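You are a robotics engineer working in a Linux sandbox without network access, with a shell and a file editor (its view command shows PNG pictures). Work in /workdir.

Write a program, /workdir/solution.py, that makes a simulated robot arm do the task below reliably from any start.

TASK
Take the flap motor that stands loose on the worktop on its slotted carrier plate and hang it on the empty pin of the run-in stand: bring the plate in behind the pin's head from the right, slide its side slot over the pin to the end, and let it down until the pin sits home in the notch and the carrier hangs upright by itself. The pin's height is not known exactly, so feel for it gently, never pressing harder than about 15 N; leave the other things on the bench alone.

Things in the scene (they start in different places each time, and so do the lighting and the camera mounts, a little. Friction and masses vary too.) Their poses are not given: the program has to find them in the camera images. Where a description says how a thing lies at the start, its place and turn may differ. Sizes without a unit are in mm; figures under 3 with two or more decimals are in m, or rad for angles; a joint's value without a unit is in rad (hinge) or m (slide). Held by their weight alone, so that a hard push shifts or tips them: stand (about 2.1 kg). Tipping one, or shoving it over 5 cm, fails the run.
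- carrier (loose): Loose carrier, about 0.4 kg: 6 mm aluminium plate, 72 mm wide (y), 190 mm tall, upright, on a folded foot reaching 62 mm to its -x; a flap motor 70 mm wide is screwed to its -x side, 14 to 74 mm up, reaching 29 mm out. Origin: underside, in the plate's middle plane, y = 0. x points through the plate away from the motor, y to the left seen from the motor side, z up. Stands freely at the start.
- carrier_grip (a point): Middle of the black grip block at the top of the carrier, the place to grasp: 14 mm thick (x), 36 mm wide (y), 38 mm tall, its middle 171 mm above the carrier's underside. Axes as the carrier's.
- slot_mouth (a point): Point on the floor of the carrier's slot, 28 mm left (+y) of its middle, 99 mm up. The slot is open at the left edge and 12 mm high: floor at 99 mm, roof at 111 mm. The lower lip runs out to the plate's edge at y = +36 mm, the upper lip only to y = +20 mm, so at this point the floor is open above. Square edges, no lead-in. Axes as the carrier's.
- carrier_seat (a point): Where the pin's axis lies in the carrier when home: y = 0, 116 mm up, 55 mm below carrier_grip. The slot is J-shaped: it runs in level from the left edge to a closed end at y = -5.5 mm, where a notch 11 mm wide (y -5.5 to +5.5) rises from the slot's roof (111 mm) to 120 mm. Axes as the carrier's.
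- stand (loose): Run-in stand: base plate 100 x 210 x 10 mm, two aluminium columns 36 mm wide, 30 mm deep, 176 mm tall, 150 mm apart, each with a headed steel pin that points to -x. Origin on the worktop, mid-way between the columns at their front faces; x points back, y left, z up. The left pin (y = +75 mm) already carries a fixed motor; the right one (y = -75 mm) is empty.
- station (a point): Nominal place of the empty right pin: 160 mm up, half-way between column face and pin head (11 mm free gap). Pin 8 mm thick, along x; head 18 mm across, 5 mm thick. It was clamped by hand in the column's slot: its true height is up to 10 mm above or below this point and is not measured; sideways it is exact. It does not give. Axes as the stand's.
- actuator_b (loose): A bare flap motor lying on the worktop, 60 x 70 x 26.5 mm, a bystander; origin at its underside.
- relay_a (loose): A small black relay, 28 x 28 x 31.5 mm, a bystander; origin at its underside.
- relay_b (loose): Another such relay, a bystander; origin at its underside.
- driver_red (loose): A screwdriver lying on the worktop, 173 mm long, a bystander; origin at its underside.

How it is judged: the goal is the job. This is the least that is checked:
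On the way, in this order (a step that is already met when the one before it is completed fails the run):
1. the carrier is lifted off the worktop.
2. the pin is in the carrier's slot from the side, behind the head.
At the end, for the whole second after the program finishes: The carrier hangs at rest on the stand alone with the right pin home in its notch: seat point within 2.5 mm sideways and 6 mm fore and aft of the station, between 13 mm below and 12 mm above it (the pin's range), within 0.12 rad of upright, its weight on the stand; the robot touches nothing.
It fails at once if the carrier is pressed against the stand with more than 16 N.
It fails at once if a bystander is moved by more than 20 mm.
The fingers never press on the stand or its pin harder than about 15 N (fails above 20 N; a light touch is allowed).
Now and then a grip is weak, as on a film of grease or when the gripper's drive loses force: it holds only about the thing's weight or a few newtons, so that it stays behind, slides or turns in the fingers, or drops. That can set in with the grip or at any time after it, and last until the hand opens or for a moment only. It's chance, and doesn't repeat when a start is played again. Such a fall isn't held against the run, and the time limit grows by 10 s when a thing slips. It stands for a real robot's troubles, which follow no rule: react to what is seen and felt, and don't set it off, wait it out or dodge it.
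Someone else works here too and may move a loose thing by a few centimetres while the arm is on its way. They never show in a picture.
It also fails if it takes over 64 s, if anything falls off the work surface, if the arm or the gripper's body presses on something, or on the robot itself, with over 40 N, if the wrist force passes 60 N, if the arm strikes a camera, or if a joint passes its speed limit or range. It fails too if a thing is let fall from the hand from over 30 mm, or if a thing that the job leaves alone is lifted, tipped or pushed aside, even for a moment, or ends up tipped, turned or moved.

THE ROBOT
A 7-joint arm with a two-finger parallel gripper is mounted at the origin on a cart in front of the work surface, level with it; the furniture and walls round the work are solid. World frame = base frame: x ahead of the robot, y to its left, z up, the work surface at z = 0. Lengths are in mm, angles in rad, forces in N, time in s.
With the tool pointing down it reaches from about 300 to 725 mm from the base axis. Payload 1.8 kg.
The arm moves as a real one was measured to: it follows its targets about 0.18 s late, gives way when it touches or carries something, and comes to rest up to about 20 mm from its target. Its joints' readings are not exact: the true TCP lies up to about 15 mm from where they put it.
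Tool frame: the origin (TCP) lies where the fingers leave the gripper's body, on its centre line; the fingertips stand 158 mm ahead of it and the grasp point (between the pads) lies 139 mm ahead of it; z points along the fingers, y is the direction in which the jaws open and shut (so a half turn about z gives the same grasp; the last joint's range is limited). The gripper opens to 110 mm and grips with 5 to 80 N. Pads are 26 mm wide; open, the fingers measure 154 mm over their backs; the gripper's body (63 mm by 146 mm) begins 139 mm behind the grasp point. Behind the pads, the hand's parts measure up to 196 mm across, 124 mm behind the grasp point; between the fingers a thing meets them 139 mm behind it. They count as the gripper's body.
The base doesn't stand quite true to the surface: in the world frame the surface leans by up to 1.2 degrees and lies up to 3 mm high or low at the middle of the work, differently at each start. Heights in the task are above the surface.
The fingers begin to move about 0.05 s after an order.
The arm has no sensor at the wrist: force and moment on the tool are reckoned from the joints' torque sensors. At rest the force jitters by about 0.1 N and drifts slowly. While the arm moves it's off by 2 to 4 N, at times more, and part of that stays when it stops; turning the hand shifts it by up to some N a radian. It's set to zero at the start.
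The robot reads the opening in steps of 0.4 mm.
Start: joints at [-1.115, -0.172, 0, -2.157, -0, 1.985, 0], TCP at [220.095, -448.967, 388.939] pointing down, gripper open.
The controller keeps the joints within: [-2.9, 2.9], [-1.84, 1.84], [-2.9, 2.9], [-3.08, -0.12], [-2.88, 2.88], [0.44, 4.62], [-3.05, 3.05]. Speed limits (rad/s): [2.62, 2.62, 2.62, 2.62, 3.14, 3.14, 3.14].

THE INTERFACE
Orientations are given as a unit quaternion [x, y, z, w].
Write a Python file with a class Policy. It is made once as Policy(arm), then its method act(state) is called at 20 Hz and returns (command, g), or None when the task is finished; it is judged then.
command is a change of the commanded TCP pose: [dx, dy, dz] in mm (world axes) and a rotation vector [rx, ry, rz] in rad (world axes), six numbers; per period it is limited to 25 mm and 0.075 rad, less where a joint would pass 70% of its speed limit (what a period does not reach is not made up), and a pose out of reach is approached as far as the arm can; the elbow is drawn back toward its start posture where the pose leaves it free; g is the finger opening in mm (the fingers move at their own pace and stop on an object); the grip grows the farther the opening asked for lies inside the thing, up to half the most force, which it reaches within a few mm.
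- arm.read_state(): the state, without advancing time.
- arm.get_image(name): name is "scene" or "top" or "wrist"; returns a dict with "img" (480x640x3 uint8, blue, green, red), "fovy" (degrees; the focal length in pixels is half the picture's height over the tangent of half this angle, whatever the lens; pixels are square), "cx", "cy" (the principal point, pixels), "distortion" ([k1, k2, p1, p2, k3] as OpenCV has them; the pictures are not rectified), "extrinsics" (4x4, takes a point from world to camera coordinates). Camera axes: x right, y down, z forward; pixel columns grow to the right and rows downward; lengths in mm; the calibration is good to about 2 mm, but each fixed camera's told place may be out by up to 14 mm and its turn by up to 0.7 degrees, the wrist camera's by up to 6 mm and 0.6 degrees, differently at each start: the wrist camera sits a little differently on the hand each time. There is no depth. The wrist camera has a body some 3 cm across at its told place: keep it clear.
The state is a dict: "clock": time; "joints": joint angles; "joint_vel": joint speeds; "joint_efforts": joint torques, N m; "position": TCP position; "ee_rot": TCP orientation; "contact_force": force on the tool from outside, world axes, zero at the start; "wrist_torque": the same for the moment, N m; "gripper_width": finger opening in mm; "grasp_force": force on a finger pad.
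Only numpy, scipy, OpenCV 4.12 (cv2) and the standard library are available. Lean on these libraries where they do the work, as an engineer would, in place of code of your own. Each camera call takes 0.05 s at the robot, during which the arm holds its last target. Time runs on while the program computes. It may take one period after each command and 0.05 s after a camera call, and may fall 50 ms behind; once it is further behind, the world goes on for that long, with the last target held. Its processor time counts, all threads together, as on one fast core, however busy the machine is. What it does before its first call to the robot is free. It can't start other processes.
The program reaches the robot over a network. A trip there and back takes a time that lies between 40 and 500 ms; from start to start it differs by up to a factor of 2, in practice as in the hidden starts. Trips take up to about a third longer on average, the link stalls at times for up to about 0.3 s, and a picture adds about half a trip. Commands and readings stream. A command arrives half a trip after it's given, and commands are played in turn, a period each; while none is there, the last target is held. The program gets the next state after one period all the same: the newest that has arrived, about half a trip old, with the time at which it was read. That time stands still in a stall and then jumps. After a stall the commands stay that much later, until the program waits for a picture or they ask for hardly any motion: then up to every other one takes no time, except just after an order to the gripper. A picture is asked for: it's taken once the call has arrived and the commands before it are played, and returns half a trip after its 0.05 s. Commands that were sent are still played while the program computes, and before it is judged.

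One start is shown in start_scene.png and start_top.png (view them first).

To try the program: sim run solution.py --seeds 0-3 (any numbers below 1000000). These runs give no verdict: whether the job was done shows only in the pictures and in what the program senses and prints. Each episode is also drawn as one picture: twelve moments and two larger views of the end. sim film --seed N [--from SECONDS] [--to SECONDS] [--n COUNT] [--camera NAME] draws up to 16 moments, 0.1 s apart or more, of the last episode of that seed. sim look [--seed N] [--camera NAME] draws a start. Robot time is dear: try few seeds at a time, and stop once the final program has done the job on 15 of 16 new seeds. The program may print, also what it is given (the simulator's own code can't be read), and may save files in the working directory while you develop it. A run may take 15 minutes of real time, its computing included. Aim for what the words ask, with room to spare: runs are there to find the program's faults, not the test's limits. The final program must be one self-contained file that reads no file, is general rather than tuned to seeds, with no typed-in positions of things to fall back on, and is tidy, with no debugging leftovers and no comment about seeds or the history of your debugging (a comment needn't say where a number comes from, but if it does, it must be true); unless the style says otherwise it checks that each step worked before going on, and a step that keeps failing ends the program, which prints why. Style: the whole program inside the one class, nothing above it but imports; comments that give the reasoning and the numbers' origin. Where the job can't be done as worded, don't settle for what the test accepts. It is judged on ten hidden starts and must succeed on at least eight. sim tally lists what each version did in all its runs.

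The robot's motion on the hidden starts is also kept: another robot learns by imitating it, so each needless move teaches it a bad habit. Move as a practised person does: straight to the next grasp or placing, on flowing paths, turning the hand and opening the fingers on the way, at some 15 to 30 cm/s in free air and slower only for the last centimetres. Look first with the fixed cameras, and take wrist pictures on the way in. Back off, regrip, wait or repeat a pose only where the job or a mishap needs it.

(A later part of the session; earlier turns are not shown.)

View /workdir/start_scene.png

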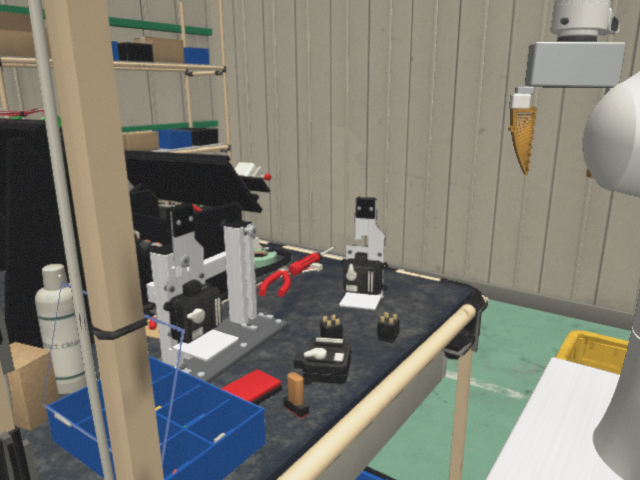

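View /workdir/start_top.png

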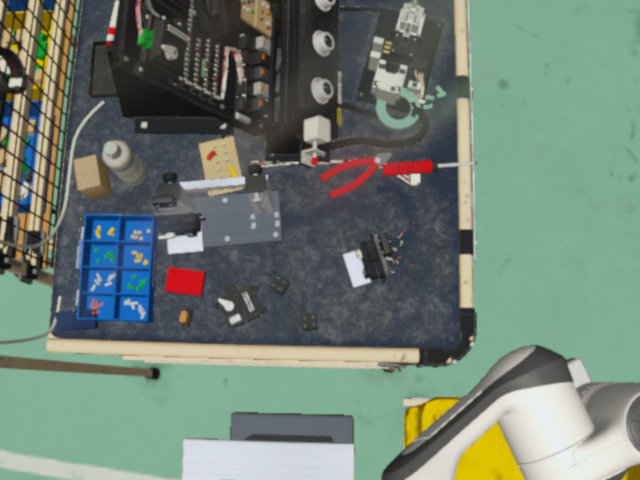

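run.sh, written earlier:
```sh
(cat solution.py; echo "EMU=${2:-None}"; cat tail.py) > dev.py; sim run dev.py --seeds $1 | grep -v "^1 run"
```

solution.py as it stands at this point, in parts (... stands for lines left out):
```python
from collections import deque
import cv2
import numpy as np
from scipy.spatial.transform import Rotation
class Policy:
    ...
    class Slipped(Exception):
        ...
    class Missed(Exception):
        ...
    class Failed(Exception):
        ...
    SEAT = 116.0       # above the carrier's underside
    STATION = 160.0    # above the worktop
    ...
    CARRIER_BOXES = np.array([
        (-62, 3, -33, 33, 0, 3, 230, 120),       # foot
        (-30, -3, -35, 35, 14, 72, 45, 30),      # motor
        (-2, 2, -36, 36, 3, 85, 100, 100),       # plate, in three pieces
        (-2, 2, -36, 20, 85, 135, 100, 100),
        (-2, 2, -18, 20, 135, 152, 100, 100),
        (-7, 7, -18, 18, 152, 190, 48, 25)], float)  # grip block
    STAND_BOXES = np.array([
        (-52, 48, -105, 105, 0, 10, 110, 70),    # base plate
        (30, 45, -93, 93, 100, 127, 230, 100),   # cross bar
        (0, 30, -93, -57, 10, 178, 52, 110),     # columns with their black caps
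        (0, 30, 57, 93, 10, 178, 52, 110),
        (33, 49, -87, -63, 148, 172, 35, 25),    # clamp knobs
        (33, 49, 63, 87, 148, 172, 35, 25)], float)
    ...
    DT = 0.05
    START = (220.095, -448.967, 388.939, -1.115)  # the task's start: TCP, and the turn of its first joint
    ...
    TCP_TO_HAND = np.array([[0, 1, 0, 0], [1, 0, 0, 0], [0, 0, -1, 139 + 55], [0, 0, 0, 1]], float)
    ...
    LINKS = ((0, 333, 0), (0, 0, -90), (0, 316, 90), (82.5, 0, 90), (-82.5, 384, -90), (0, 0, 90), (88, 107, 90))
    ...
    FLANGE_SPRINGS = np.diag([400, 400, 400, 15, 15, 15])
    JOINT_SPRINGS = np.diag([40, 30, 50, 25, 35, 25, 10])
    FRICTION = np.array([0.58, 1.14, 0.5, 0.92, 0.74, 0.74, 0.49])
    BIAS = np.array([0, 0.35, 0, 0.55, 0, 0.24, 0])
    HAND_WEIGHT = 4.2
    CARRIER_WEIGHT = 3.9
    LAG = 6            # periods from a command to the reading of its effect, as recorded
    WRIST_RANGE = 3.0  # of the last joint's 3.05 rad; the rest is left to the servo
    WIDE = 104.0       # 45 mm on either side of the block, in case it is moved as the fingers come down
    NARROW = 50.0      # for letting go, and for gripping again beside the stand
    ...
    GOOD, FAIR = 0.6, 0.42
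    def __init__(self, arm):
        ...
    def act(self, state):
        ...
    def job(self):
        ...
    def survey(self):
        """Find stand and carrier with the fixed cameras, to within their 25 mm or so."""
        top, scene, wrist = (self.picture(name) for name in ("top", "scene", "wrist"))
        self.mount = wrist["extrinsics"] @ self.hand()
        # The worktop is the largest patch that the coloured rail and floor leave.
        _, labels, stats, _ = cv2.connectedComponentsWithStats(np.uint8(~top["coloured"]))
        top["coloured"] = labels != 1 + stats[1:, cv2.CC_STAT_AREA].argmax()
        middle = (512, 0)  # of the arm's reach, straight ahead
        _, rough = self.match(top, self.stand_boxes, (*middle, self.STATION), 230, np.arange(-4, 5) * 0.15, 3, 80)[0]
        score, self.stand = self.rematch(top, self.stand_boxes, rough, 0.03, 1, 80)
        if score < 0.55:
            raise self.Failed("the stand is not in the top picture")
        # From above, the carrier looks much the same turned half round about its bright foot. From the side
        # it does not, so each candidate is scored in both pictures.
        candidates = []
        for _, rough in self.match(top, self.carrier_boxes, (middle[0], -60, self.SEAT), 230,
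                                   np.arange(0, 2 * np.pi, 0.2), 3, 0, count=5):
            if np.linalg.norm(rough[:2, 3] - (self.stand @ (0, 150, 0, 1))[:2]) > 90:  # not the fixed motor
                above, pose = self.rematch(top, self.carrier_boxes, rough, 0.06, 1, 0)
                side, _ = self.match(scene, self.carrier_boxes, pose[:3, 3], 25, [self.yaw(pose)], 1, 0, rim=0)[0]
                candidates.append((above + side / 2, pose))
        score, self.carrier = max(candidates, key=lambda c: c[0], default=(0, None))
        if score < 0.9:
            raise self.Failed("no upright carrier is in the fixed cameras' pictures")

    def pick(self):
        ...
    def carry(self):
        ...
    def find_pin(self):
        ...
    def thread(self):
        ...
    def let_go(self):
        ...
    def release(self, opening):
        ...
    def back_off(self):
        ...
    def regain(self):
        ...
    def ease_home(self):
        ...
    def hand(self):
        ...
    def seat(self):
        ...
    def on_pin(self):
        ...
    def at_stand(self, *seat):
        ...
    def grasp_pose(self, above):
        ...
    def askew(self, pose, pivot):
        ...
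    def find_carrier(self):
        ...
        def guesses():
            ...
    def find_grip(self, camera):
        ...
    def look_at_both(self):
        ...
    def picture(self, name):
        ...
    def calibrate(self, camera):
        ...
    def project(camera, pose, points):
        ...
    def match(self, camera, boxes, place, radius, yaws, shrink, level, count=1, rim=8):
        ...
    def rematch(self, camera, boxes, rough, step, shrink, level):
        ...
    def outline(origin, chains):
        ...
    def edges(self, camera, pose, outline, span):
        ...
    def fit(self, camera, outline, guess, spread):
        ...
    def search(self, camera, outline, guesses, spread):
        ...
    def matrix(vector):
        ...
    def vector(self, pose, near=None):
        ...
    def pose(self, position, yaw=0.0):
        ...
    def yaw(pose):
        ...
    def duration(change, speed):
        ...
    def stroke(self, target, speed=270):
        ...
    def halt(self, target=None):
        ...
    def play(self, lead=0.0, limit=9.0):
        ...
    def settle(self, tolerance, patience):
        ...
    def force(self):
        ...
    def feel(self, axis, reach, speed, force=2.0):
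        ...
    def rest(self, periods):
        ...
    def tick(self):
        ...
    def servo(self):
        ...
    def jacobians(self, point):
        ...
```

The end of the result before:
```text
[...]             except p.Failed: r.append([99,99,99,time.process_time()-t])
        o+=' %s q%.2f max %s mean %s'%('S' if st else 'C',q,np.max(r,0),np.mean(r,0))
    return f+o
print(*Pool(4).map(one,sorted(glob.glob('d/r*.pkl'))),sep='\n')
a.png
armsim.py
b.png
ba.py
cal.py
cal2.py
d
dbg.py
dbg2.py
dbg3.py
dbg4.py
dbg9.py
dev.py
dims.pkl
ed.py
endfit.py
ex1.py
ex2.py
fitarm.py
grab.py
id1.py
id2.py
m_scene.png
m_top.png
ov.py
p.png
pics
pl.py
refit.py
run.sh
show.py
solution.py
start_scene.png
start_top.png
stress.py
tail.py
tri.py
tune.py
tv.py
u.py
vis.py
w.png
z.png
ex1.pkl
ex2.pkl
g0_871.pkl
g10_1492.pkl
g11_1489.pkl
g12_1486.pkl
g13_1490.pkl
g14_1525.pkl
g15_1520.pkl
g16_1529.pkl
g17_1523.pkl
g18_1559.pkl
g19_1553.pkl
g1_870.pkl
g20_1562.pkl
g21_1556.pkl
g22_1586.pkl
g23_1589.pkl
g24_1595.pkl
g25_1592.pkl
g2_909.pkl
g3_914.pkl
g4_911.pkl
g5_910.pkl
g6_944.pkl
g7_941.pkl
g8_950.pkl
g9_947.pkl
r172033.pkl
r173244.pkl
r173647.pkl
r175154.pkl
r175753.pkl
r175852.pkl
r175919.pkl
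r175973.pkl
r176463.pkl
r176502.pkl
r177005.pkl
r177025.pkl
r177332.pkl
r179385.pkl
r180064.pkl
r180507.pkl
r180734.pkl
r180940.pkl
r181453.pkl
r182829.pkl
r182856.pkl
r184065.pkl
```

```bash
cd /workdir && cat > dbg10.py <<'E'
exec(open('stress.py').read().split('def one')[0])
import sys
def load(f):
    D=pickle.load(open(f,'rb'))
    return D
def survey(P):
    q=Policy(None)
    class B:
        def get_image(s,n): return [x[1] for x in P if x[0]==n][0]
        def read_state(s): return P[2][2]
    q.arm=B(); log=[]
    m=q.match
    def mm(c,b,*a,**k):
        r=m(c,b,*a,**k); log.append((c['name'] if 'name' in c else '',b is q.stand_boxes,[(round(s,2),np.round(T[:2,3]),round(q.yaw(T),2)) for s,T in r])); return r
    q.match=mm
    try: q.survey()
    except q.Failed as e: print(e)
    return q,log
if __name__=='__main__':
    L,P,F=load('d/r%s.pkl'%sys.argv[1]); q,log=survey(P)
    for l in log: print(l)
    cv2.imwrite('a.png',np.hstack([cv2.resize(P[i][1]['img'],None,fx=1.5,fy=1.5) for i in (0,1)]))
E
python3 dbg10.py 184065
```

View /workdir/a.png

```text
no upright carrier is in the fixed cameras' pictures
('', True, [(0.77, array([515., -77.]), np.float64(0.0))])
('', True, [(0.79, array([523., -75.]), np.float64(0.06))])
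('', False, [(0.88, array([ 460., -231.]), np.float64(1.4)), (0.88, array([522.,  79.]), np.float64(0.0)), (0.69, array([750., -12.]), np.float64(1.6)), (0.66, array([629.,  43.]), np.float64(0.0)), (0.63, array([632., -22.]), np.float64(-0.08))])
('', False, [(0.8, array([ 458., -225.]), np.float64(1.46))])
('', False, [(0.14, array([ 459., -258.]), np.float64(1.46))])
('', False, [(0.67, array([767., -14.]), np.float64(1.54))])
('', False, [(0.29, array([725.,  25.]), np.float64(1.54))])
('', False, [(0.64, array([625.,  47.]), np.float64(0.0))])
('', False, [(0.34, array([688.,  23.]), np.float64(0.0))])
('', False, [(0.59, array([626., -20.]), np.float64(-0.02))])
('', False, [(0.48, array([571.,   6.]), np.float64(-0.02))])
```

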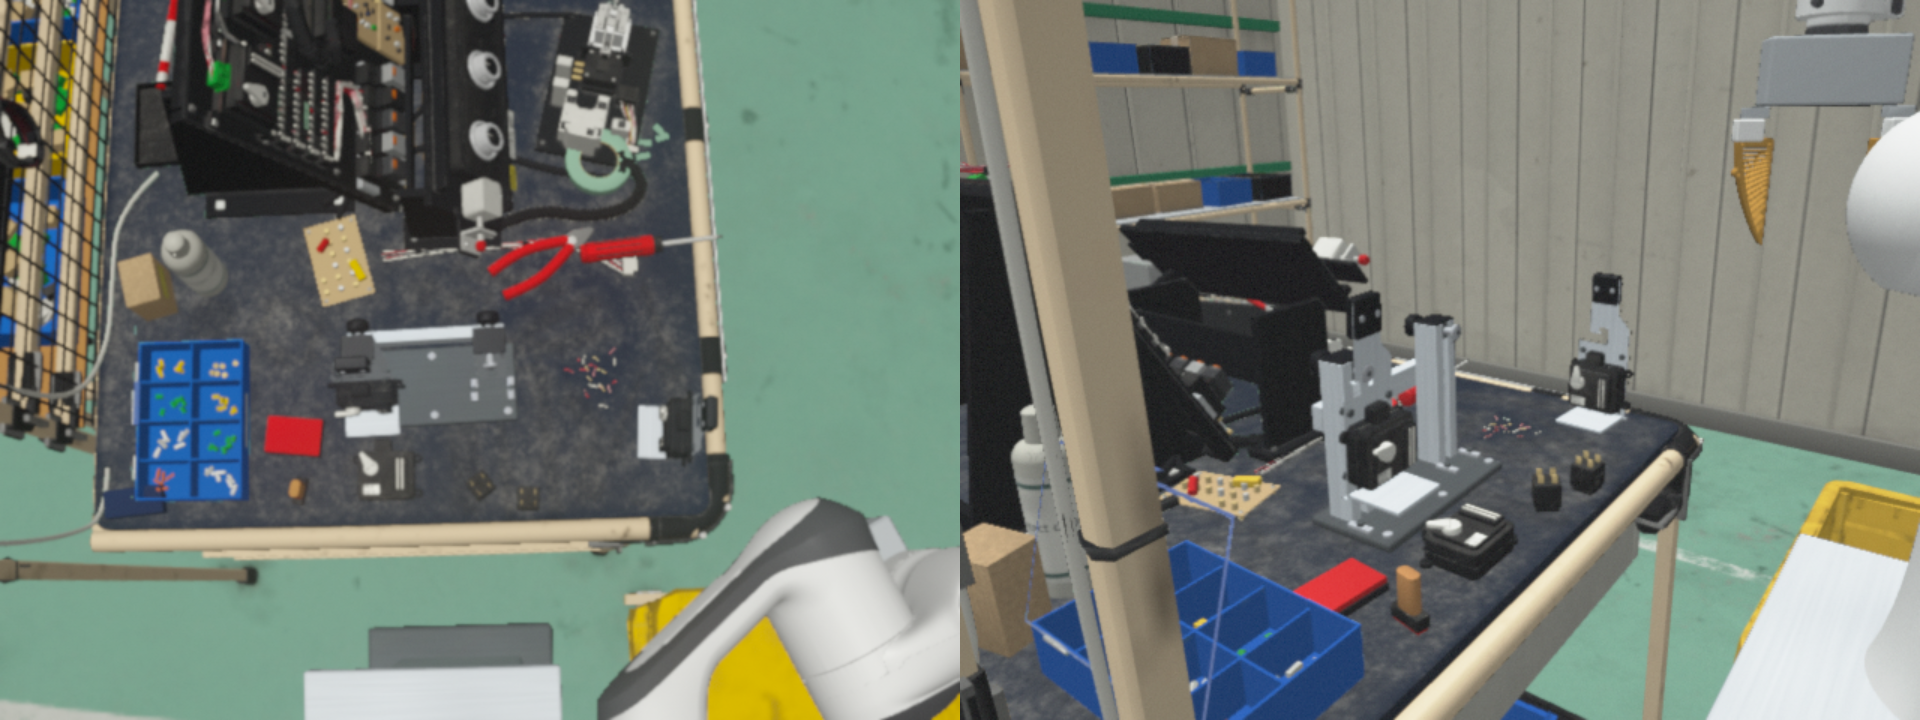

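```bash
cd /workdir && cat grab.py; cat u.py | head -30; python3 - <<'E'
import pickle
d=pickle.load(open('/workdir/d/g3_914.pkl','rb')); print(type(d), d.keys() if isinstance(d,dict) else len(d))
E
```

```text
import numpy as np, cv2, pickle, time, os
class Policy:
    def __init__(s, arm):
        s.arm=arm
        st=arm.read_state(); print(st)
        D={}
        for n in ['top','scene']:
            D[n]=arm.get_image(n); print(n,{k:v for k,v in D[n].items() if k!='img'}, arm.read_state()['clock'])
        D['st']=st
        k=len([f for f in os.listdir('d') if f.startswith('g')])
        pickle.dump(D,open('d/g%d_%d.pkl'%(k,os.getpid()),'wb'))
    def act(s,st):
        return None
import numpy as np, cv2, pickle, glob
from scipy.spatial.transform import Rotation as R
def Kof(c):
    f=240/np.tan(np.radians(c['fovy'])/2); return np.array([[f,0,c['cx']],[0,f,c['cy']],[0,0,1]])
def ray(c,uv):
    p=cv2.undistortPoints(np.array(uv,float).reshape(-1,1,2),Kof(c),c['distortion']).reshape(-1,2)
    T=np.linalg.inv(c['extrinsics']); return T[:3,3],np.c_[p,np.ones(len(p))]@T[:3,:3].T
def onz(c,uv,z):
    o,d=ray(c,uv); return o+d*((z-o[2])/d[:,2])[:,None]
def proj(c,P):
    E=c['extrinsics']; Q=np.asarray(P,float).reshape(-1,3)@E[:3,:3].T+E[:3,3]
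    return cv2.projectPoints(Q,np.zeros(3),np.zeros(3),Kof(c),c['distortion'])[0].reshape(-1,2)
def plot(rows,fn,W=1800,H=230):
    """rows: list of (title,t,Y)"""
    out=[]; cols=[(0,0,255),(0,150,0),(255,0,0),(0,0,0),(200,0,200),(0,150,200),(150,150,0)]
    t0=min(r[1][0] for r in rows); t1=max(r[1][-1] for r in rows)
    for title,t,Y in rows:
        Y=np.asarray(Y,float).reshape(len(t),-1); im=np.full((H,W,3),255,np.uint8)
        lo,hi=np.nanmin(Y),np.nanmax(Y); hi+=1e-6
        fx=lambda x:(60+(np.asarray(x)-t0)/(t1-t0)*(W-70)).astype(int); fy=lambda y:(H-15-(np.asarray(y)-lo)/(hi-lo)*(H-30)).astype(int)
        s=10**np.floor(np.log10((hi-lo)/2.5)); s*=5 if (hi-lo)/s>20 else 2 if (hi-lo)/s>10 else 1
        for v in np.arange(np.ceil(lo/s)*s,hi,s):
            y=int(fy(v)); cv2.line(im,(60,y),(W,y),(220,)*3); cv2.putText(im,'%.4g'%round(v,6),(2,y+4),0,0.4,(0,0,0))
        for v in np.arange(np.ceil(t0),t1):
            x=int(fx(v)); cv2.line(im,(x,0),(x,H),(220,)*3); cv2.putText(im,'%d'%v,(x,H-2),0,0.4,(0,0,0))
        for k in range(Y.shape[1]): cv2.polylines(im,[np.c_[fx(t),fy(Y[:,k])].astype(np.int32)],False,cols[k%7],1,cv2.LINE_AA)
        cv2.putText(im,title,(70,14),0,0.5,(0,0,0)); out.append(im)
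    cv2.imwrite(fn,np.vstack(out))
DH=[(0,333,0),(0,0,-np.pi/2),(0,316,np.pi/2),(82.5,0,np.pi/2),(-82.5,384,-np.pi/2),(0,0,np.pi/2),(88,0,np.pi/2)]
def fk(q,tool=np.eye(4)):
<class 'dict'> dict_keys(['scene', 'top', 'wrist', 'st'])
```

```bash
cd /workdir && sim run grab.py --seeds 200-223 | grep -c ran; cat > sv.py <<'E'
from u import *; from solution import Policy
from multiprocessing import Pool
import sys
np.set_printoptions(suppress=True,precision=2,linewidth=200); cv2.setNumThreads(1)
def load(f):
    D=pickle.load(open(f,'rb'))
    if not isinstance(D,dict): D=dict(top=D[1][0][1],scene=D[1][1][1],st=D[1][0][2])
    D.setdefault('wrist',D['top']); return D
def one(f):
    D=load(f); q=Policy(None)
    class B:
        def get_image(s,n): return D[n]
        def read_state(s): return D['st']
    q.arm=B(); log=[]; m=q.match
    def mm(c,b,*a,**k):
        r=m(c,b,*a,**k); log.append(r); return r
    q.match=mm; ok='ok'
    try: q.survey()
    except q.Failed as e: ok='FAIL'
    c=sorted([(a[0][0]+b[0][0]/2,a[0][0],b[0][0],*a[0][1][:2,3],q.yaw(a[0][1]),np.linalg.norm(a[0][1][:2,3]-b[0][1][:2,3])) for a,b in zip(log[3::2],log[4::2])],reverse=True)
    return f,ok,log[1][0][0],q.stand,q.carrier,np.array(c)
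if __name__=='__main__':
    fs=sorted(glob.glob('d/g*.pkl'),key=lambda f:int(f[3:].split('_')[0]))+['d/r184065.pkl']
    R_=Pool(4).map(one,fs); o=[]
    for f,ok,s,S,C,c in R_:
        print(f.ljust(16),ok,'%.2f'%s,S[:2,3].round(),c[0],c[1,:3],c[1,3:6].round(1))
        D=load(f); q=Policy(None); im=D['top']['img'].copy()
        for T,B in ((S,q.stand_boxes[:1]),(C,q.carrier_boxes[[0,5]])):
            for b in B:
                pts=np.array([[b[i],b[j],b[5],1] for i,j in ((0,2),(1,2),(1,3),(0,3))])@T.T
                cv2.polylines(im,[proj(D['top'],pts[:,:3]).round().astype(np.int32)],True,(0,255,0))
        o.append(im[180:360,180:500])
    while len(o)%6: o.append(o[0]*0)
    cv2.imwrite('a.png',np.vstack([np.hstack(o[i:i+6]) for i in range(0,len(o),6)]))
E
python3 sv.py
```

```text
24
d/g0_871.pkl     ok 0.75 [547.  29.] [   1.25    0.88    0.73  480.56 -206.57   -1.68    8.22] [0.94 0.82 0.25] [ 493.8 -112.5    1.4]
d/g1_870.pkl     ok 0.79 [550. -29.] [   1.29    0.89    0.81  437.61 -189.7    -1.08   20.08] [0.97 0.82 0.31] [ 391.5 -104.2    2.1]
d/g2_909.pkl     ok 0.76 [546. -67.] [   1.31    0.88    0.86  511.83 -195.82    1.12   50.01] [0.98 0.83 0.3 ] [ 468.  -279.1   -2.1]
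d/g3_914.pkl     ok 0.81 [531. -86.] [   1.27    0.82    0.89  497.98 -229.13   -3.     17.41] [0.79 0.61 0.36] [ 601.5 -208.8    0.2]
d/g4_911.pkl     ok 0.77 [522. -33.] [   1.32    0.88    0.88  462.21 -112.7     2.26   27.22] [0.94 0.66 0.57] [742.6 -21.8   1.5]
d/g5_910.pkl     ok 0.76 [528. -26.] [   1.27    0.83    0.87  504.15 -144.56    1.88   15.64] [0.96 0.61 0.69] [650.   93.6  -0.1]
d/g6_944.pkl     ok 0.76 [545.  18.] [   1.24    0.8     0.88  517.82 -268.39   -2.8    29.55] [0.87 0.65 0.44] [756.1 -26.8   1.5]
d/g7_941.pkl     ok 0.79 [531. -82.] [   1.3     0.88    0.83  460.66 -182.98   -0.08   28.32] [0.88 0.68 0.39] [742.7 -24.    1.7]
d/g8_950.pkl     ok 0.76 [588. -27.] [   1.34    0.88    0.93  549.5  -191.6     1.14   26.53] [0.99 0.8  0.38] [ 508.3 -275.7   -2. ]
d/g9_947.pkl     ok 0.76 [544.  16.] [   1.3     0.85    0.89  516.39 -135.97   -2.48   17.86] [0.88 0.6  0.57] [653.6 153.5   0.1]
d/g10_1492.pkl   ok 0.77 [498. -49.] [   1.31    0.89    0.84  483.65 -187.05    0.8    13.51] [0.96 0.84 0.24] [ 422.  -256.8   -2.3]
d/g11_1489.pkl   ok 0.78 [537. -47.] [   1.35    0.89    0.91  472.81 -257.16    0.38   23.25] [0.85 0.58 0.54] [658.1  73.1   0. ]
d/g12_1486.pkl   ok 0.77 [ 509. -110.] [   1.26    0.82    0.89  480.41 -260.55    2.6     8.7 ] [0.91 0.68 0.46] [756.  -21.8   1.5]
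d/g13_1490.pkl   ok 0.77 [555.  18.] [   1.17    0.86    0.63  412.82 -216.62    2.66   27.23] [0.87 0.75 0.22] [327.5 -92.4   3. ]
d/g14_1525.pkl   ok 0.77 [529. -55.] [   1.28    0.83    0.91  454.09 -249.39   -2.66   47.74] [0.89 0.63 0.51] [ 537.7 -197.9    0.6]
d/g15_1520.pkl   ok 0.72 [570. -10.] [   1.27    0.88    0.79  534.32 -179.75   -0.36    6.17] [0.94 0.66 0.56] [760.1  -5.7   1.5]
d/g16_1529.pkl   ok 0.75 [550.  -4.] [   1.26    0.89    0.74  474.61 -179.65   -0.22   34.71] [0.95 0.68 0.55] [740.  -18.9   1.5]
d/g17_1523.pkl   ok 0.75 [561.  25.] [   1.25    0.83    0.84  458.57 -209.93    1.54   38.07] [0.88 0.66 0.44] [750.9 -13.7   1.6]
d/g18_1559.pkl   ok 0.73 [528. -77.] [   1.36    0.9     0.92  422.08 -248.92    0.54   20.64] [0.88 0.64 0.49] [749.8 -39.8   1.6]
d/g19_1553.pkl   ok 0.73 [532.  14.] [   1.31    0.9     0.83  508.4  -140.99    1.     15.35] [1.02 0.81 0.41] [ 456.1 -221.6   -2.1]
d/g20_1562.pkl   ok 0.76 [586. -23.] [   1.24    0.84    0.81  498.69 -180.64    2.66   38.97] [0.82 0.7  0.23] [575.6 -86.9  -1.5]
d/g21_1556.pkl   ok 0.75 [538.  -7.] [   1.3     0.86    0.88  494.1  -169.53    2.54   19.9 ] [0.89 0.62 0.53] [661.7 111.5  -0.1]
d/g22_1586.pkl   ok 0.80 [543. -45.] [   1.35    0.89    0.92  484.74 -225.21    1.12   35.34] [0.85 0.68 0.34] [ 562.5 -101.4   -1.4]
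d/g23_1589.pkl   ok 0.74 [551.  -6.] [   1.27    0.88    0.78  584.44 -201.01    0.14    6.52] [0.91 0.68 0.46] [762.  -40.3   1.5]
d/g24_1595.pkl   ok 0.77 [517. -77.] [   1.31    0.89    0.85  428.75 -114.92    0.54    3.87] [1.02 0.84 0.36] [ 347.  -165.2   -2.6]
d/g25_1592.pkl   ok 0.78 [514. -56.] [   1.26    0.83    0.87  468.03 -213.24   -2.46   11.  ] [0.93 0.72 0.42] [ 541.3 -149.3    0.7]
d/g26_3190.pkl   ok 0.76 [554.  11.] [   1.3     0.88    0.84  529.5  -125.21   -1.14   13.96] [0.94 0.76 0.35] [487.8 -37.3   2. ]
d/g27_3188.pkl   ok 0.79 [540. -80.] [   1.37    0.91    0.93  456.5  -140.58    0.68   16.7 ] [1.05 0.83 0.45] [ 384.4 -203.1   -2.4]
d/g28_3191.pkl   ok 0.75 [523.  43.] [   1.28    0.87    0.82  470.1  -157.6     1.54   49.93] [0.88 0.67 0.43] [758.1  -0.9   1.5]
d/g29_3187.pkl   ok 0.76 [542. -10.] [   1.32    0.89    0.86  482.07 -106.84    1.6    36.71] [0.9  0.78 0.24] [ 478.7 -202.5   -1.7]
d/g30_3222.pkl   ok 0.69 [548. -32.] [   1.23    0.87    0.73  487.59 -155.08    0.26   17.56] [0.93 0.69 0.49] [763.5 -21.2   1.5]
d/g31_3219.pkl   ok 0.71 [549. -23.] [   1.33    0.89    0.89  466.68 -242.92    0.4    31.73] [0.85 0.66 0.38] [759.2 -36.    1.7]
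d/g32_3226.pkl   ok 0.75 [526. -36.] [   1.27    0.84    0.86  441.19 -167.3     2.54   39.69] [0.95 0.66 0.59] [734.7 -25.    1.7]
d/g33_3225.pkl   ok 0.76 [521. -43.] [   1.3     0.9     0.8   459.59 -169.97   -0.16   14.38] [0.89 0.66 0.46] [748.4 -24.1   1.5]
d/g34_3251.pkl   ok 0.79 [522. -84.] [   1.29    0.85    0.87  458.89 -271.71   -2.88   19.39] [0.9  0.67 0.46] [735.2 -29.4   1.7]
d/g35_3260.pkl   ok 0.73 [536. -30.] [   1.29    0.84    0.9   531.47 -251.06   -2.54    8.18] [0.84 0.64 0.39] [743.2 -34.3   1.5]
d/g36_3257.pkl   ok 0.75 [552. -52.] [   1.27    0.87    0.81  466.95 -190.71   -1.8    37.93] [0.93 0.8  0.28] [ 490.7 -100.6    1.3]
d/g37_3254.pkl   ok 0.77 [528. -21.] [   1.26    0.86    0.79  479.96 -210.52   -1.88    6.31] [0.91 0.79 0.25] [ 506.9 -120.8    1.3]
d/g38_3283.pkl   ok 0.77 [518. -81.] [   1.21    0.78    0.87  459.36 -179.63    2.86   17.46] [0.88 0.69 0.38] [754.  -27.8   1.7]
d/g39_3286.pkl   ok 0.77 [541.  16.] [   1.29    0.84    0.9   453.4  -209.44   -2.46   14.13] [0.92 0.67 0.5 ] [734.4 -12.6   1.7]
d/g40_3292.pkl   ok 0.82 [ 512. -156.] [   1.35    0.9     0.89  437.25 -250.02    0.54   15.11] [0.97 0.63 0.68] [ 614.  -104.7    0.1]
d/g41_3289.pkl   ok 0.76 [531. -31.] [   1.31    0.87    0.89  517.01 -146.08    1.88   22.61] [0.95 0.66 0.57] [640.6  95.5   0. ]
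d/g42_3315.pkl   ok 0.77 [536.   3.] [   1.29    0.88    0.82  488.18 -200.36   -1.14   36.57] [0.92 0.67 0.49] [749.7 -10.6   1.5]
d/g43_3321.pkl   ok 0.76 [ 507. -162.] [   1.34    0.89    0.89  429.61 -278.92    0.66   19.94] [0.96 0.64 0.64] [ 613.9 -112.     0.1]
d/g44_3318.pkl   ok 0.78 [557. -12.] [   1.31    0.91    0.8   424.94 -203.52   -0.34    4.54] [0.92 0.82 0.2 ] [ 331.7 -173.9    2.9]
d/g45_3324.pkl   ok 0.77 [558. -23.] [   1.3     0.86    0.88  474.05 -178.71   -2.68   26.04] [0.94 0.65 0.59] [ 561.4 -130.8    0.5]
d/g46_3350.pkl   ok 0.75 [542. -28.] [   1.27    0.9     0.75  507.59 -227.89   -0.42   48.76] [0.96 0.68 0.57] [745.  -24.1   1.5]
d/g47_3353.pkl   ok 0.79 [504. -61.] [   1.33    0.87    0.91  464.23 -196.64    1.6    10.47] [0.9  0.61 0.57] [595.9  65.7   0.1]
d/g48_3347.pkl   ok 0.80 [ 536. -149.] [   1.33    0.9     0.86  482.46 -252.36    1.      5.36] [0.97 0.68 0.57] [755.8 -20.6   1.5]
d/g49_3356.pkl   ok 0.74 [533. -67.] [   1.15    0.71    0.87  501.11 -234.21    2.74   19.4 ] [0.82 0.64 0.36] [760.8  -4.2   1.7]
d/r184065.pkl    FAIL 0.79 [523. -75.] [   0.87    0.8     0.14  458.25 -225.08    1.46   32.47] [0.83 0.59 0.48] [626.5 -19.6  -0. ]
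```

```bash
cd /workdir && cat > dbg11.py <<'E'
from sv import *
D=load('d/r184065.pkl'); q=Policy(None)
class B:
    def get_image(s,n): return D[n]
    def read_state(s): return D['st']
q.arm=B(); sc=q.picture('scene')
T=q.pose((458.25,-225.08,116),1.46)
for r in (25,35,45,60):
    s,X=q.match(sc,q.carrier_boxes,T[:3,3],r,[1.46],1,0,rim=0)[0]; print(r,s,X[:3,3])
im=sc['img'].copy(); im[sc['coloured']]//=2
for b in q.carrier_boxes:
    c=np.array([[b[i],b[j],b[k]] for k in (4,5) for i,j in ((0,2),(1,2),(1,3),(0,3))])
    cv2.polylines(im,[cv2.convexHull(q.project(sc,T,c).astype(np.int32))],True,(0,255,0))
cv2.imwrite('b.png',cv2.resize(im[130:330,330:530],None,fx=4,fy=4))
E
python3 dbg11.py
```

View /workdir/b.png

View /workdir/a.png

```text
25 0.13940952718257904 [ 458.58 -257.55  116.  ]
35 0.13940952718257904 [ 458.58 -257.55  116.  ]
45 0.2635953724384308 [ 426.54 -260.85  116.  ]
60 0.2756112515926361 [ 425.84 -272.23  116.  ]
```

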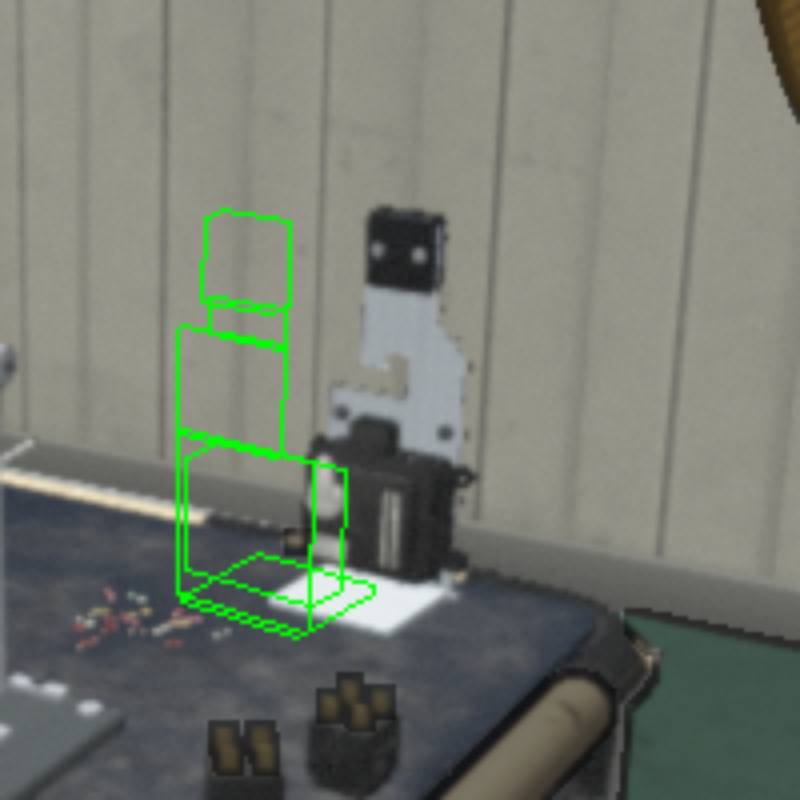

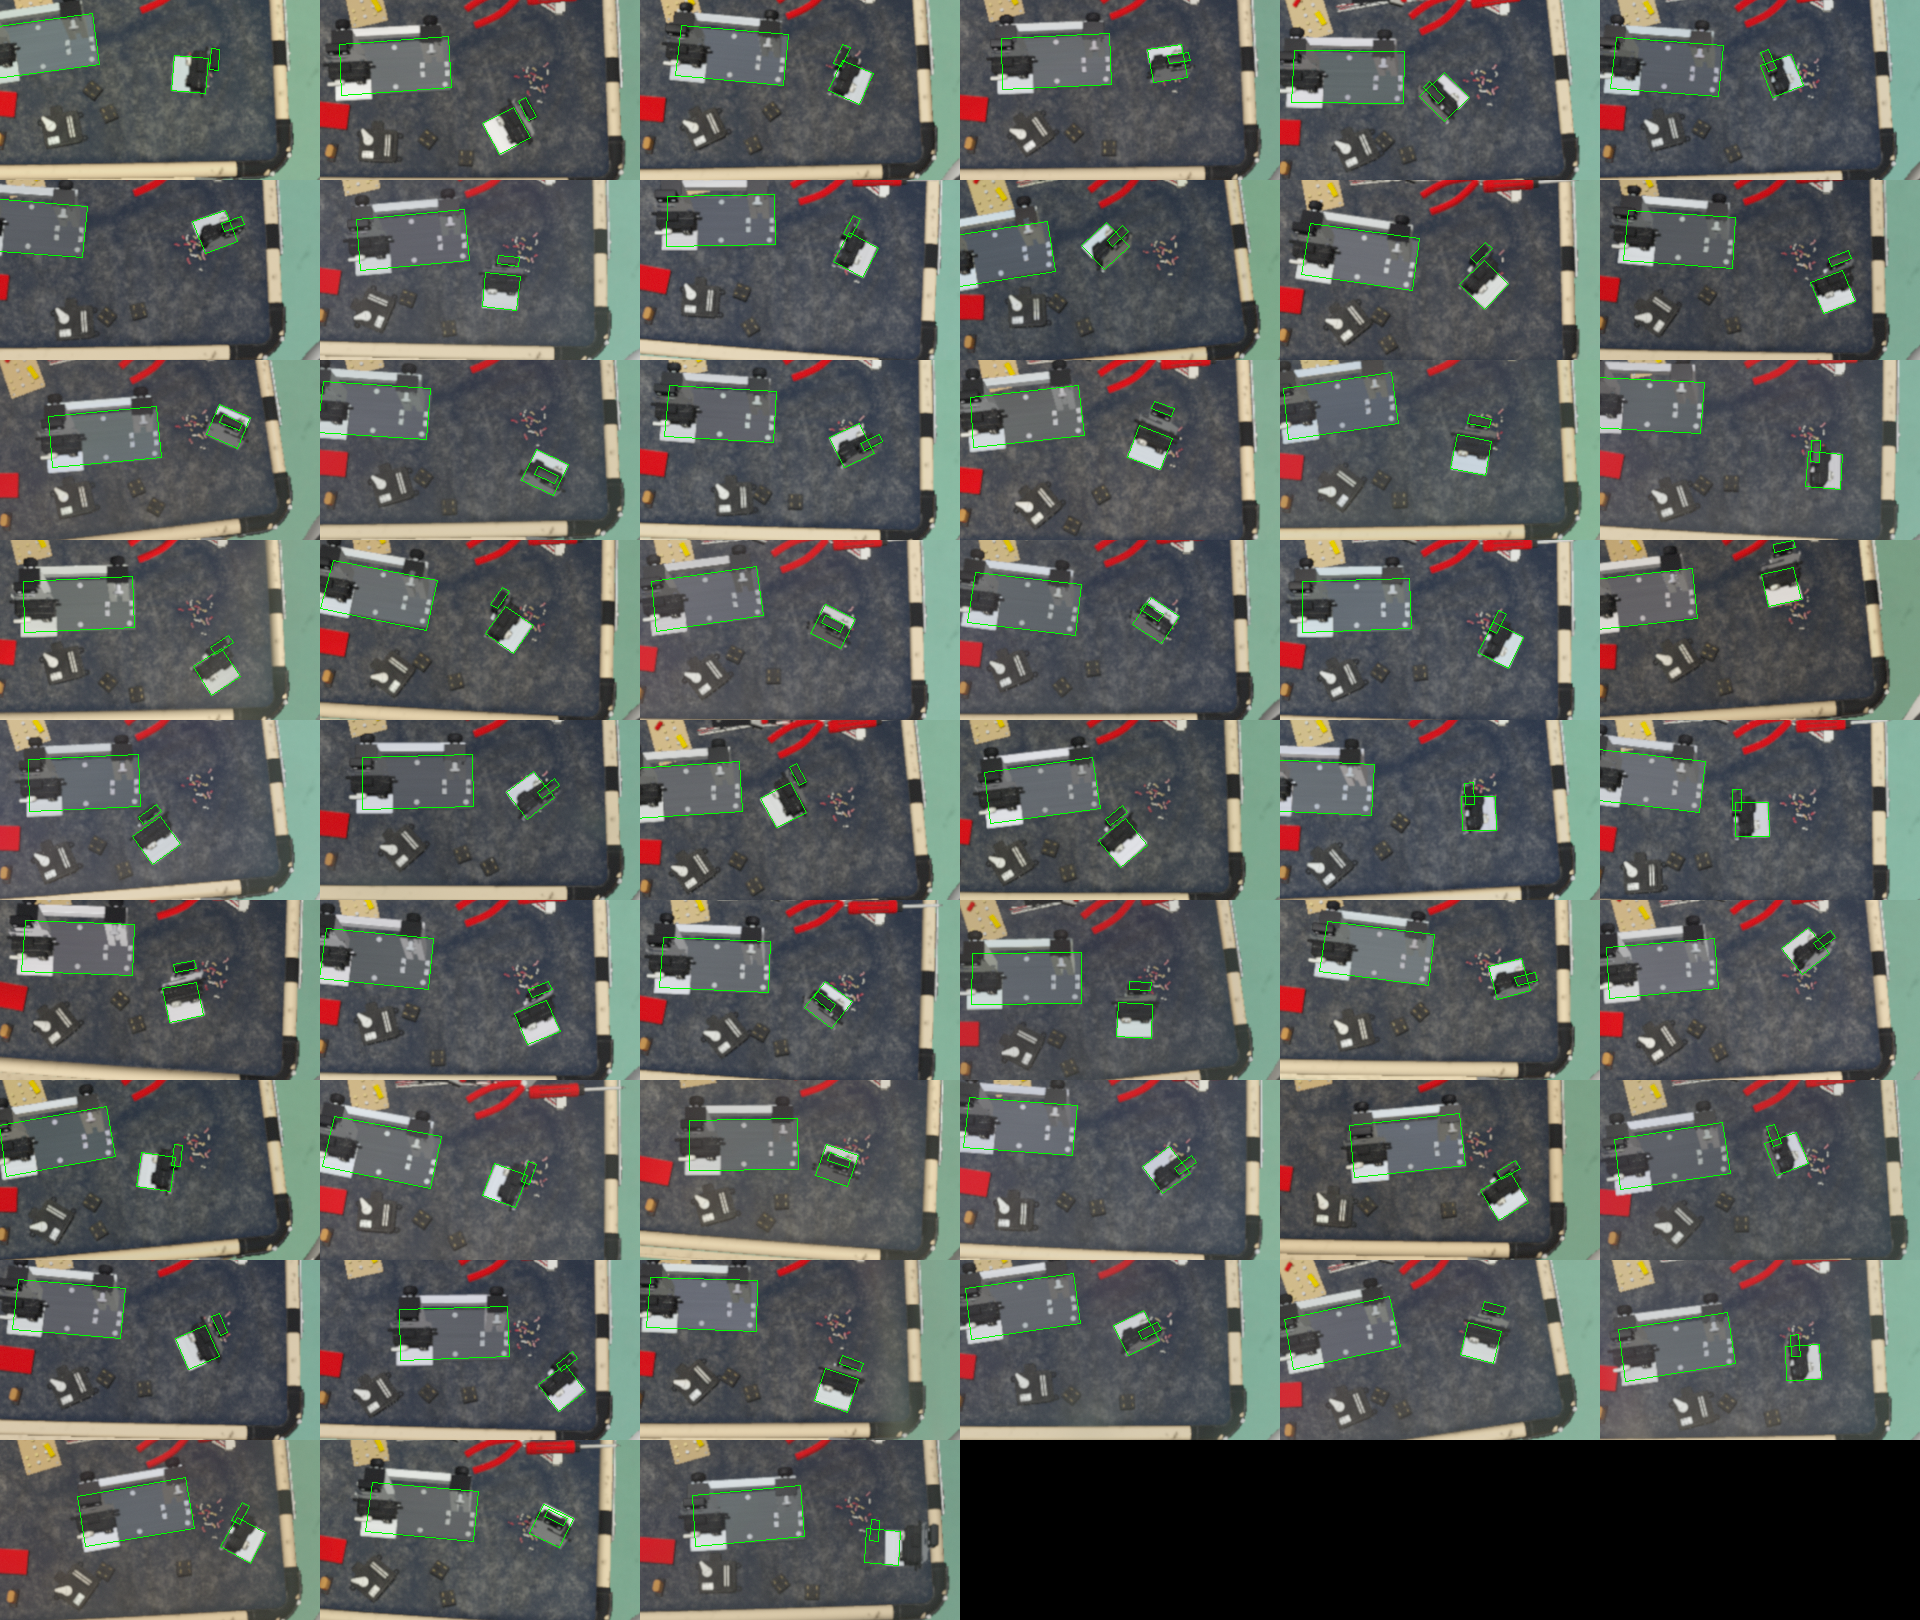

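```bash
cd /workdir && python3 - <<'E'
s=open('solution.py').read()
a=s[s.index("        # From above, the carrier looks much the same"):s.index("        score, self.carrier = max(candidates")]
b='''        # From above, the carrier looks much the same turned half round about the bright part of its foot, 47 mm
        # from the plate. From the side it does not, so each find is scored both ways round in both pictures.
        candidates = []
        for _, found in self.match(top, self.carrier_boxes, (middle[0], -100, self.SEAT), 290,
                                   np.arange(0, 2 * np.pi, 0.2), 3, 0, count=4):
            if np.linalg.norm(found[:2, 3] - (self.stand @ (0, 150, 0, 1))[:2]) < 90:  # the fixed motor
                continue
            for rough in (found, found @ self.pose((-2 * 47, 0, 0), np.pi)):
                above, pose = self.rematch(top, self.carrier_boxes, rough, 0.06, 1, 0)
                side, _ = self.match(scene, self.carrier_boxes, pose[:3, 3], 30, [self.yaw(pose)], 1, 0, rim=0)[0]
                candidates.append((above + side / 2, pose))
'''
open('solution.py','w').write(s.replace(a,b))
E
sed -i 's/print(f.ljust(16),ok,.*/print(f.ljust(16),ok,c[0],[x for x in c if np.linalg.norm(x[3:5]-c[0,3:5])>20][0][:6],len(c),(np.linalg.norm(c[:,3:5]-c[0,3:5],axis=1)<20).sum())/' sv.py; time python3 sv.py
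```

```text
d/g0_871.pkl     ok [   1.25    0.88    0.73  481.31 -206.91   -1.68    6.76] [   0.94    0.82    0.24  489.98 -111.57    1.46] 6 2
d/g1_870.pkl     ok [   1.29    0.89    0.81  438.08 -189.71   -1.08   20.09] [   0.99    0.82    0.34  390.06 -104.17    2.06] 6 2
d/g2_909.pkl     ok [   1.31    0.88    0.87  512.99 -197.03    1.06   50.55] [   1.02    0.83    0.39  464.12 -278.15   -2.14] 6 2
d/g3_914.pkl     ok [   1.27    0.82    0.9   498.51 -228.7    -3.     17.4 ] [  0.87   0.53   0.69 650.45 -23.25  -0.06] 6 1
d/g4_911.pkl     ok [   1.32    0.88    0.88  461.48 -112.98    2.26   27.07] [  0.95   0.66   0.58 735.69 -21.68   1.52] 4 1
d/g5_910.pkl     ok [   1.27    0.84    0.87  503.97 -145.92    1.86   15.66] [  0.91   0.63   0.55 752.25 -27.9    1.52] 6 2
d/g6_944.pkl     ok [   1.26    0.8     0.91  518.17 -268.75   -2.74   24.14] [  0.9    0.65   0.51 754.4  -25.21   1.54] 6 1
d/g7_941.pkl     ok [   1.3     0.89    0.84  459.55 -182.32   -0.08   28.26] [   0.92    0.79    0.26  360.29 -178.45    3.12] 6 1
d/g8_950.pkl     ok [   1.34    0.88    0.93  548.43 -190.98    1.14   22.98] [   1.      0.8     0.39  510.3  -276.83   -2.  ] 6 2
d/g9_947.pkl     ok [   1.3     0.85    0.89  516.42 -135.32   -2.48   17.85] [  0.92   0.61   0.63 654.04 138.17  -0.18] 6 1
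d/g10_1492.pkl   ok [   1.31    0.89    0.84  484.78 -187.29    0.8    13.52] [   0.97    0.85    0.24  419.33 -256.62   -2.34] 6 2
d/g11_1489.pkl   ok [   1.35    0.89    0.92  472.37 -258.49    0.38   23.29] [   1.1     0.79    0.6   382.29 -294.57   -2.76] 6 1
d/g12_1486.pkl   ok [   1.26    0.81    0.89  479.48 -261.41    2.6     7.17] [  0.92   0.67   0.51 759.22 -23.19   1.42] 6 1
d/g13_1490.pkl   ok [   1.28    0.85    0.85  411.54 -217.79    2.66   30.75] [  0.85   0.68   0.35 777.11 -12.62   1.52] 6 2
d/g14_1525.pkl   ok [   1.29    0.83    0.92  454.93 -248.54   -2.68   46.81] [  0.89   0.68   0.41 739.86 -35.89   1.6 ] 6 1
d/g15_1520.pkl   ok [   1.27    0.87    0.79  534.01 -181.83   -0.42    6.18] [  0.95   0.66   0.58 761.86  -5.81   1.52] 6 1
d/g16_1529.pkl   ok [   1.25    0.88    0.74  475.58 -180.     -0.22   34.3 ] [  0.95   0.68   0.55 738.95 -19.25   1.54] 6 1
d/g17_1523.pkl   ok [   1.25    0.83    0.85  458.4  -210.09    1.52   34.02] [  0.91   0.66   0.49 750.71 -13.84   1.6 ] 6 2
d/g18_1559.pkl   ok [   1.35    0.9     0.91  420.97 -248.09    0.54   20.59] [   1.      0.82    0.36  339.3  -293.59   -2.66] 6 2
d/g19_1553.pkl   ok [   1.31    0.9     0.83  508.23 -140.57    1.     13.38] [   1.02    0.81    0.42  457.54 -221.57   -2.14] 6 2
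d/g20_1562.pkl   ok [   1.27    0.84    0.86  498.51 -179.77    2.66   41.88] [  0.95   0.69   0.51 770.82 -10.34   1.52] 6 1
d/g21_1556.pkl   ok [   1.3     0.86    0.88  494.19 -169.09    2.54   19.9 ] [  0.91   0.62   0.58 661.85 111.95  -0.08] 6 1
d/g22_1586.pkl   ok [   1.36    0.89    0.93  485.43 -226.44    1.08   35.06] [   0.98    0.79    0.37  440.83 -310.14   -2.06] 6 2
d/g23_1589.pkl   ok [   1.27    0.88    0.77  583.68 -202.15    0.12    5.6 ] [  0.93   0.69   0.49 761.37 -39.51   1.48] 6 1
d/g24_1595.pkl   ok [   1.32    0.89    0.85  429.63 -116.6     0.52    3.88] [   1.02    0.84    0.35  345.93 -164.83   -2.62] 6 2
d/g25_1592.pkl   ok [   1.3     0.85    0.9   466.05 -211.43   -2.54   10.94] [   0.93    0.72    0.42  542.35 -150.1     0.72] 6 2
d/g26_3190.pkl   ok [   1.3     0.88    0.84  530.23 -124.53   -1.14   14.53] [  0.95   0.77   0.37 488.57 -36.63   2.  ] 6 2
d/g27_3188.pkl   ok [   1.37    0.9     0.93  456.23 -140.34    0.68   16.69] [   1.06    0.84    0.45  385.02 -203.96   -2.4 ] 6 2
d/g28_3191.pkl   ok [   1.28    0.87    0.82  468.17 -157.25    1.58   49.64] [  0.91   0.69   0.43 760.22  -0.56   1.52] 8 2
d/g29_3187.pkl   ok [   1.32    0.89    0.86  481.05 -108.47    1.6    37.07] [   0.9     0.78    0.24  483.46 -202.14   -1.56] 6 2
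d/g30_3222.pkl   ok [   1.24    0.87    0.74  486.73 -155.01    0.26   17.54] [  0.96   0.68   0.55 764.72 -20.93   1.54] 6 1
d/g31_3219.pkl   ok [   1.34    0.89    0.89  466.41 -242.8     0.4    31.72] [   1.01    0.82    0.39  379.85 -285.12   -2.62] 6 1
d/g32_3226.pkl   ok [   1.26    0.83    0.86  440.45 -168.47    2.54   39.12] [  0.95   0.65   0.59 744.43 -25.38   1.52] 4 1
d/g33_3225.pkl   ok [   1.31    0.9     0.81  460.02 -167.59   -0.1    14.34] [  0.93   0.67   0.52 750.59 -25.8    1.46] 6 1
d/g34_3251.pkl   ok [   1.29    0.85    0.87  458.62 -271.22   -2.88   19.37] [  0.92   0.67   0.5  734.94 -28.89   1.66] 6 1
d/g35_3260.pkl   ok [   1.29    0.83    0.91  532.06 -250.54   -2.54    8.18] [  0.87   0.64   0.46 743.7  -35.74   1.52] 6 1
d/g36_3257.pkl   ok [   1.27    0.87    0.81  466.66 -190.18   -1.82   37.89] [   0.93    0.8     0.27  489.74 -100.17    1.32] 6 2
d/g37_3254.pkl   ok [   1.26    0.86    0.78  481.41 -210.19   -1.86    6.31] [  0.92   0.68   0.49 745.3  -41.11   1.66] 6 2
d/g38_3283.pkl   ok [   1.21    0.77    0.87  460.39 -178.76    2.86   19.26] [  0.92   0.68   0.49 775.04 -31.44   1.38] 6 1
d/g39_3286.pkl   ok [   1.28    0.83    0.9   452.61 -209.28   -2.46   14.11] [  0.92   0.67   0.5  734.37 -12.32   1.66] 6 2
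d/g40_3292.pkl   ok [   1.35    0.9     0.9   436.84 -250.1     0.54   15.11] [   0.99    0.81    0.36  357.69 -298.8    -2.6 ] 6 2
d/g41_3289.pkl   ok [   1.31    0.86    0.9   516.21 -145.35    1.92   22.58] [  0.82   0.67   0.3  761.72 -39.93   1.38] 6 2
d/g42_3315.pkl   ok [   1.29    0.88    0.82  487.14 -201.48   -1.14   36.07] [   0.96    0.78    0.35  445.69 -111.31    1.98] 6 2
d/g43_3321.pkl   ok [   1.34    0.9     0.89  429.58 -277.06    0.68   18.22] [  0.88   0.69   0.38 760.46 -28.8    1.46] 6 2
d/g44_3318.pkl   ok [   1.31    0.91    0.79  424.88 -203.08   -0.34    4.54] [  0.92   0.66   0.51 749.86  -0.98   1.52] 6 1
d/g45_3324.pkl   ok [   1.3     0.86    0.89  473.82 -179.79   -2.66   26.21] [   0.94    0.65    0.59  561.12 -130.58    0.54] 6 2
d/g46_3350.pkl   ok [   1.27    0.89    0.75  507.74 -228.83   -0.42   48.84] [  0.97   0.68   0.59 745.14 -25.02   1.46] 6 1
d/g47_3353.pkl   ok [   1.33    0.88    0.91  464.6  -196.52    1.6    10.48] [  0.94   0.69   0.49 750.81 -24.82   1.52] 6 2
d/g48_3347.pkl   ok [   1.33    0.9     0.86  483.54 -253.23    1.      5.37] [   0.98    0.81    0.35  426.2  -328.55   -2.26] 6 2
d/g49_3356.pkl   ok [   1.17    0.73    0.88  500.61 -235.17    2.74   17.54] [  0.89   0.64   0.5  780.05  -5.73   1.38] 4 1
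d/r184065.pkl    ok [   1.29    0.89    0.8   448.55 -321.93   -1.66   34.34] [   0.9     0.8     0.19  463.3  -226.76    1.34] 6 2

real	0m5.631s
user	0m17.783s
sys	0m0.402s
```

```bash
cd /workdir && sed -i 's/        if score < 0.9:/        if score < 1:/' solution.py && sh run.sh 102 && md5sum solution.py && sim run solution.py --seeds 104-107
```

```text
seed 102: ran (17.87 s, 0.41 s of it while the program computed)
  peaks (forces smoothed over 0.04 s; joint_speed as a share of its limit): {'wrist_N': 8.27, 'joint_speed': 0.37}; upsets: ['carrier was moved 26 mm at 1.8 s']
  printed:
    tag 184065
     0.39 survey stand [522.6 -75.2 160. ] 0.06 carrier [ 448.5 -321.9  116. ] -1.66
     2.39 mount [ 0.1 -2.   5.4]
     2.39 carrier 0.94 [ 0. 94.] 2 moved [-41.4 -15.5  -0.3] 0.03 in hand [ 22.  -44.6 -72.1  -0.8  -1.    2.9] cpu 0.06
     4.05 carrier 0.88 [88.] 1 moved [ 0.3  2.7 -3.5] 0.00 in hand [-2.2  0.5 -5.1  0.2  0.2  0.4] cpu 0.01
     6.89 both [  5.   0.   0.  13.  94. 100.] stand moved [  5.2 -16.2  -2.8  -0.3  -0.5  -3.7] grip [ 0.1  0.4 -5.4  0.   0.   0.5] seat [-54.1 -65.4  14.2]
     7.88 both [100. 100.] stand moved [ 0.   0.2 -0.6 -0.1  0.2  0.1] grip [ 0.1  0.4 -5.6  0.1  0.   0.6] seat [ -7.6 -65.   -3.4]
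    11.08 feel (0, 0, 1) True from [  1.  -32.7  -1.6] to [ -0.4 -29.9  20.3] dF [ 1.8  0.8 -3.9]
    14.03 feel (0, 1, 0) False from [  0.4 -14.   17.9] to [-0.6  3.1 18.5] dF [-0.5 -1.5  1.1]
    Missed: the slot did not slide over the pin to its end
    The carrier hangs on the pin.
    16.54 end [-1.  -0.4  6.7  2.  -3.6  0.1] [80. 94.]
seed 102 drawn, picture: /workdir/pics/film_82_102.png
f60588f0d4491cfe3062f97859643482  solution.py
seed 104: ran (16.02 s, 0.36 s of it while the program computed)
  peaks (forces smoothed over 0.04 s; joint_speed as a share of its limit): {'wrist_N': 8.52, 'joint_speed': 0.36}
  printed:
    The carrier hangs on the pin.
seed 105: ran (21.55 s, 0.41 s of it while the program computed)
  peaks (forces smoothed over 0.04 s; joint_speed as a share of its limit): {'wrist_N': 9.74, 'joint_speed': 0.47}; upsets: ['carrier was moved 29 mm at 3.9 s']
  printed:
    Missed: the pin did not go home in the notch
    The carrier hangs on the pin.
seed 106: ran (22.94 s, 0.38 s of it while the program computed)
  peaks (forces smoothed over 0.04 s; joint_speed as a share of its limit): {'wrist_N': 7.86, 'joint_speed': 0.54}
  printed:
    Missed: the slot did not slide over the pin to its end
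    The carrier hangs on the pin.
seed 107: ran (17.59 s, 0.3 s of it while the program computed)
  peaks (forces smoothed over 0.04 s; joint_speed as a share of its limit): {'wrist_N': 7.35, 'joint_speed': 0.43}
  printed:
    The carrier hangs on the pin.
seed 104 drawn, picture: /workdir/pics/film_86_104.png
seed 105 drawn, picture: /workdir/pics/film_86_105.png
seed 106 drawn, picture: /workdir/pics/film_86_106.png
seed 107 drawn, picture: /workdir/pics/film_86_107.png
4 run
```

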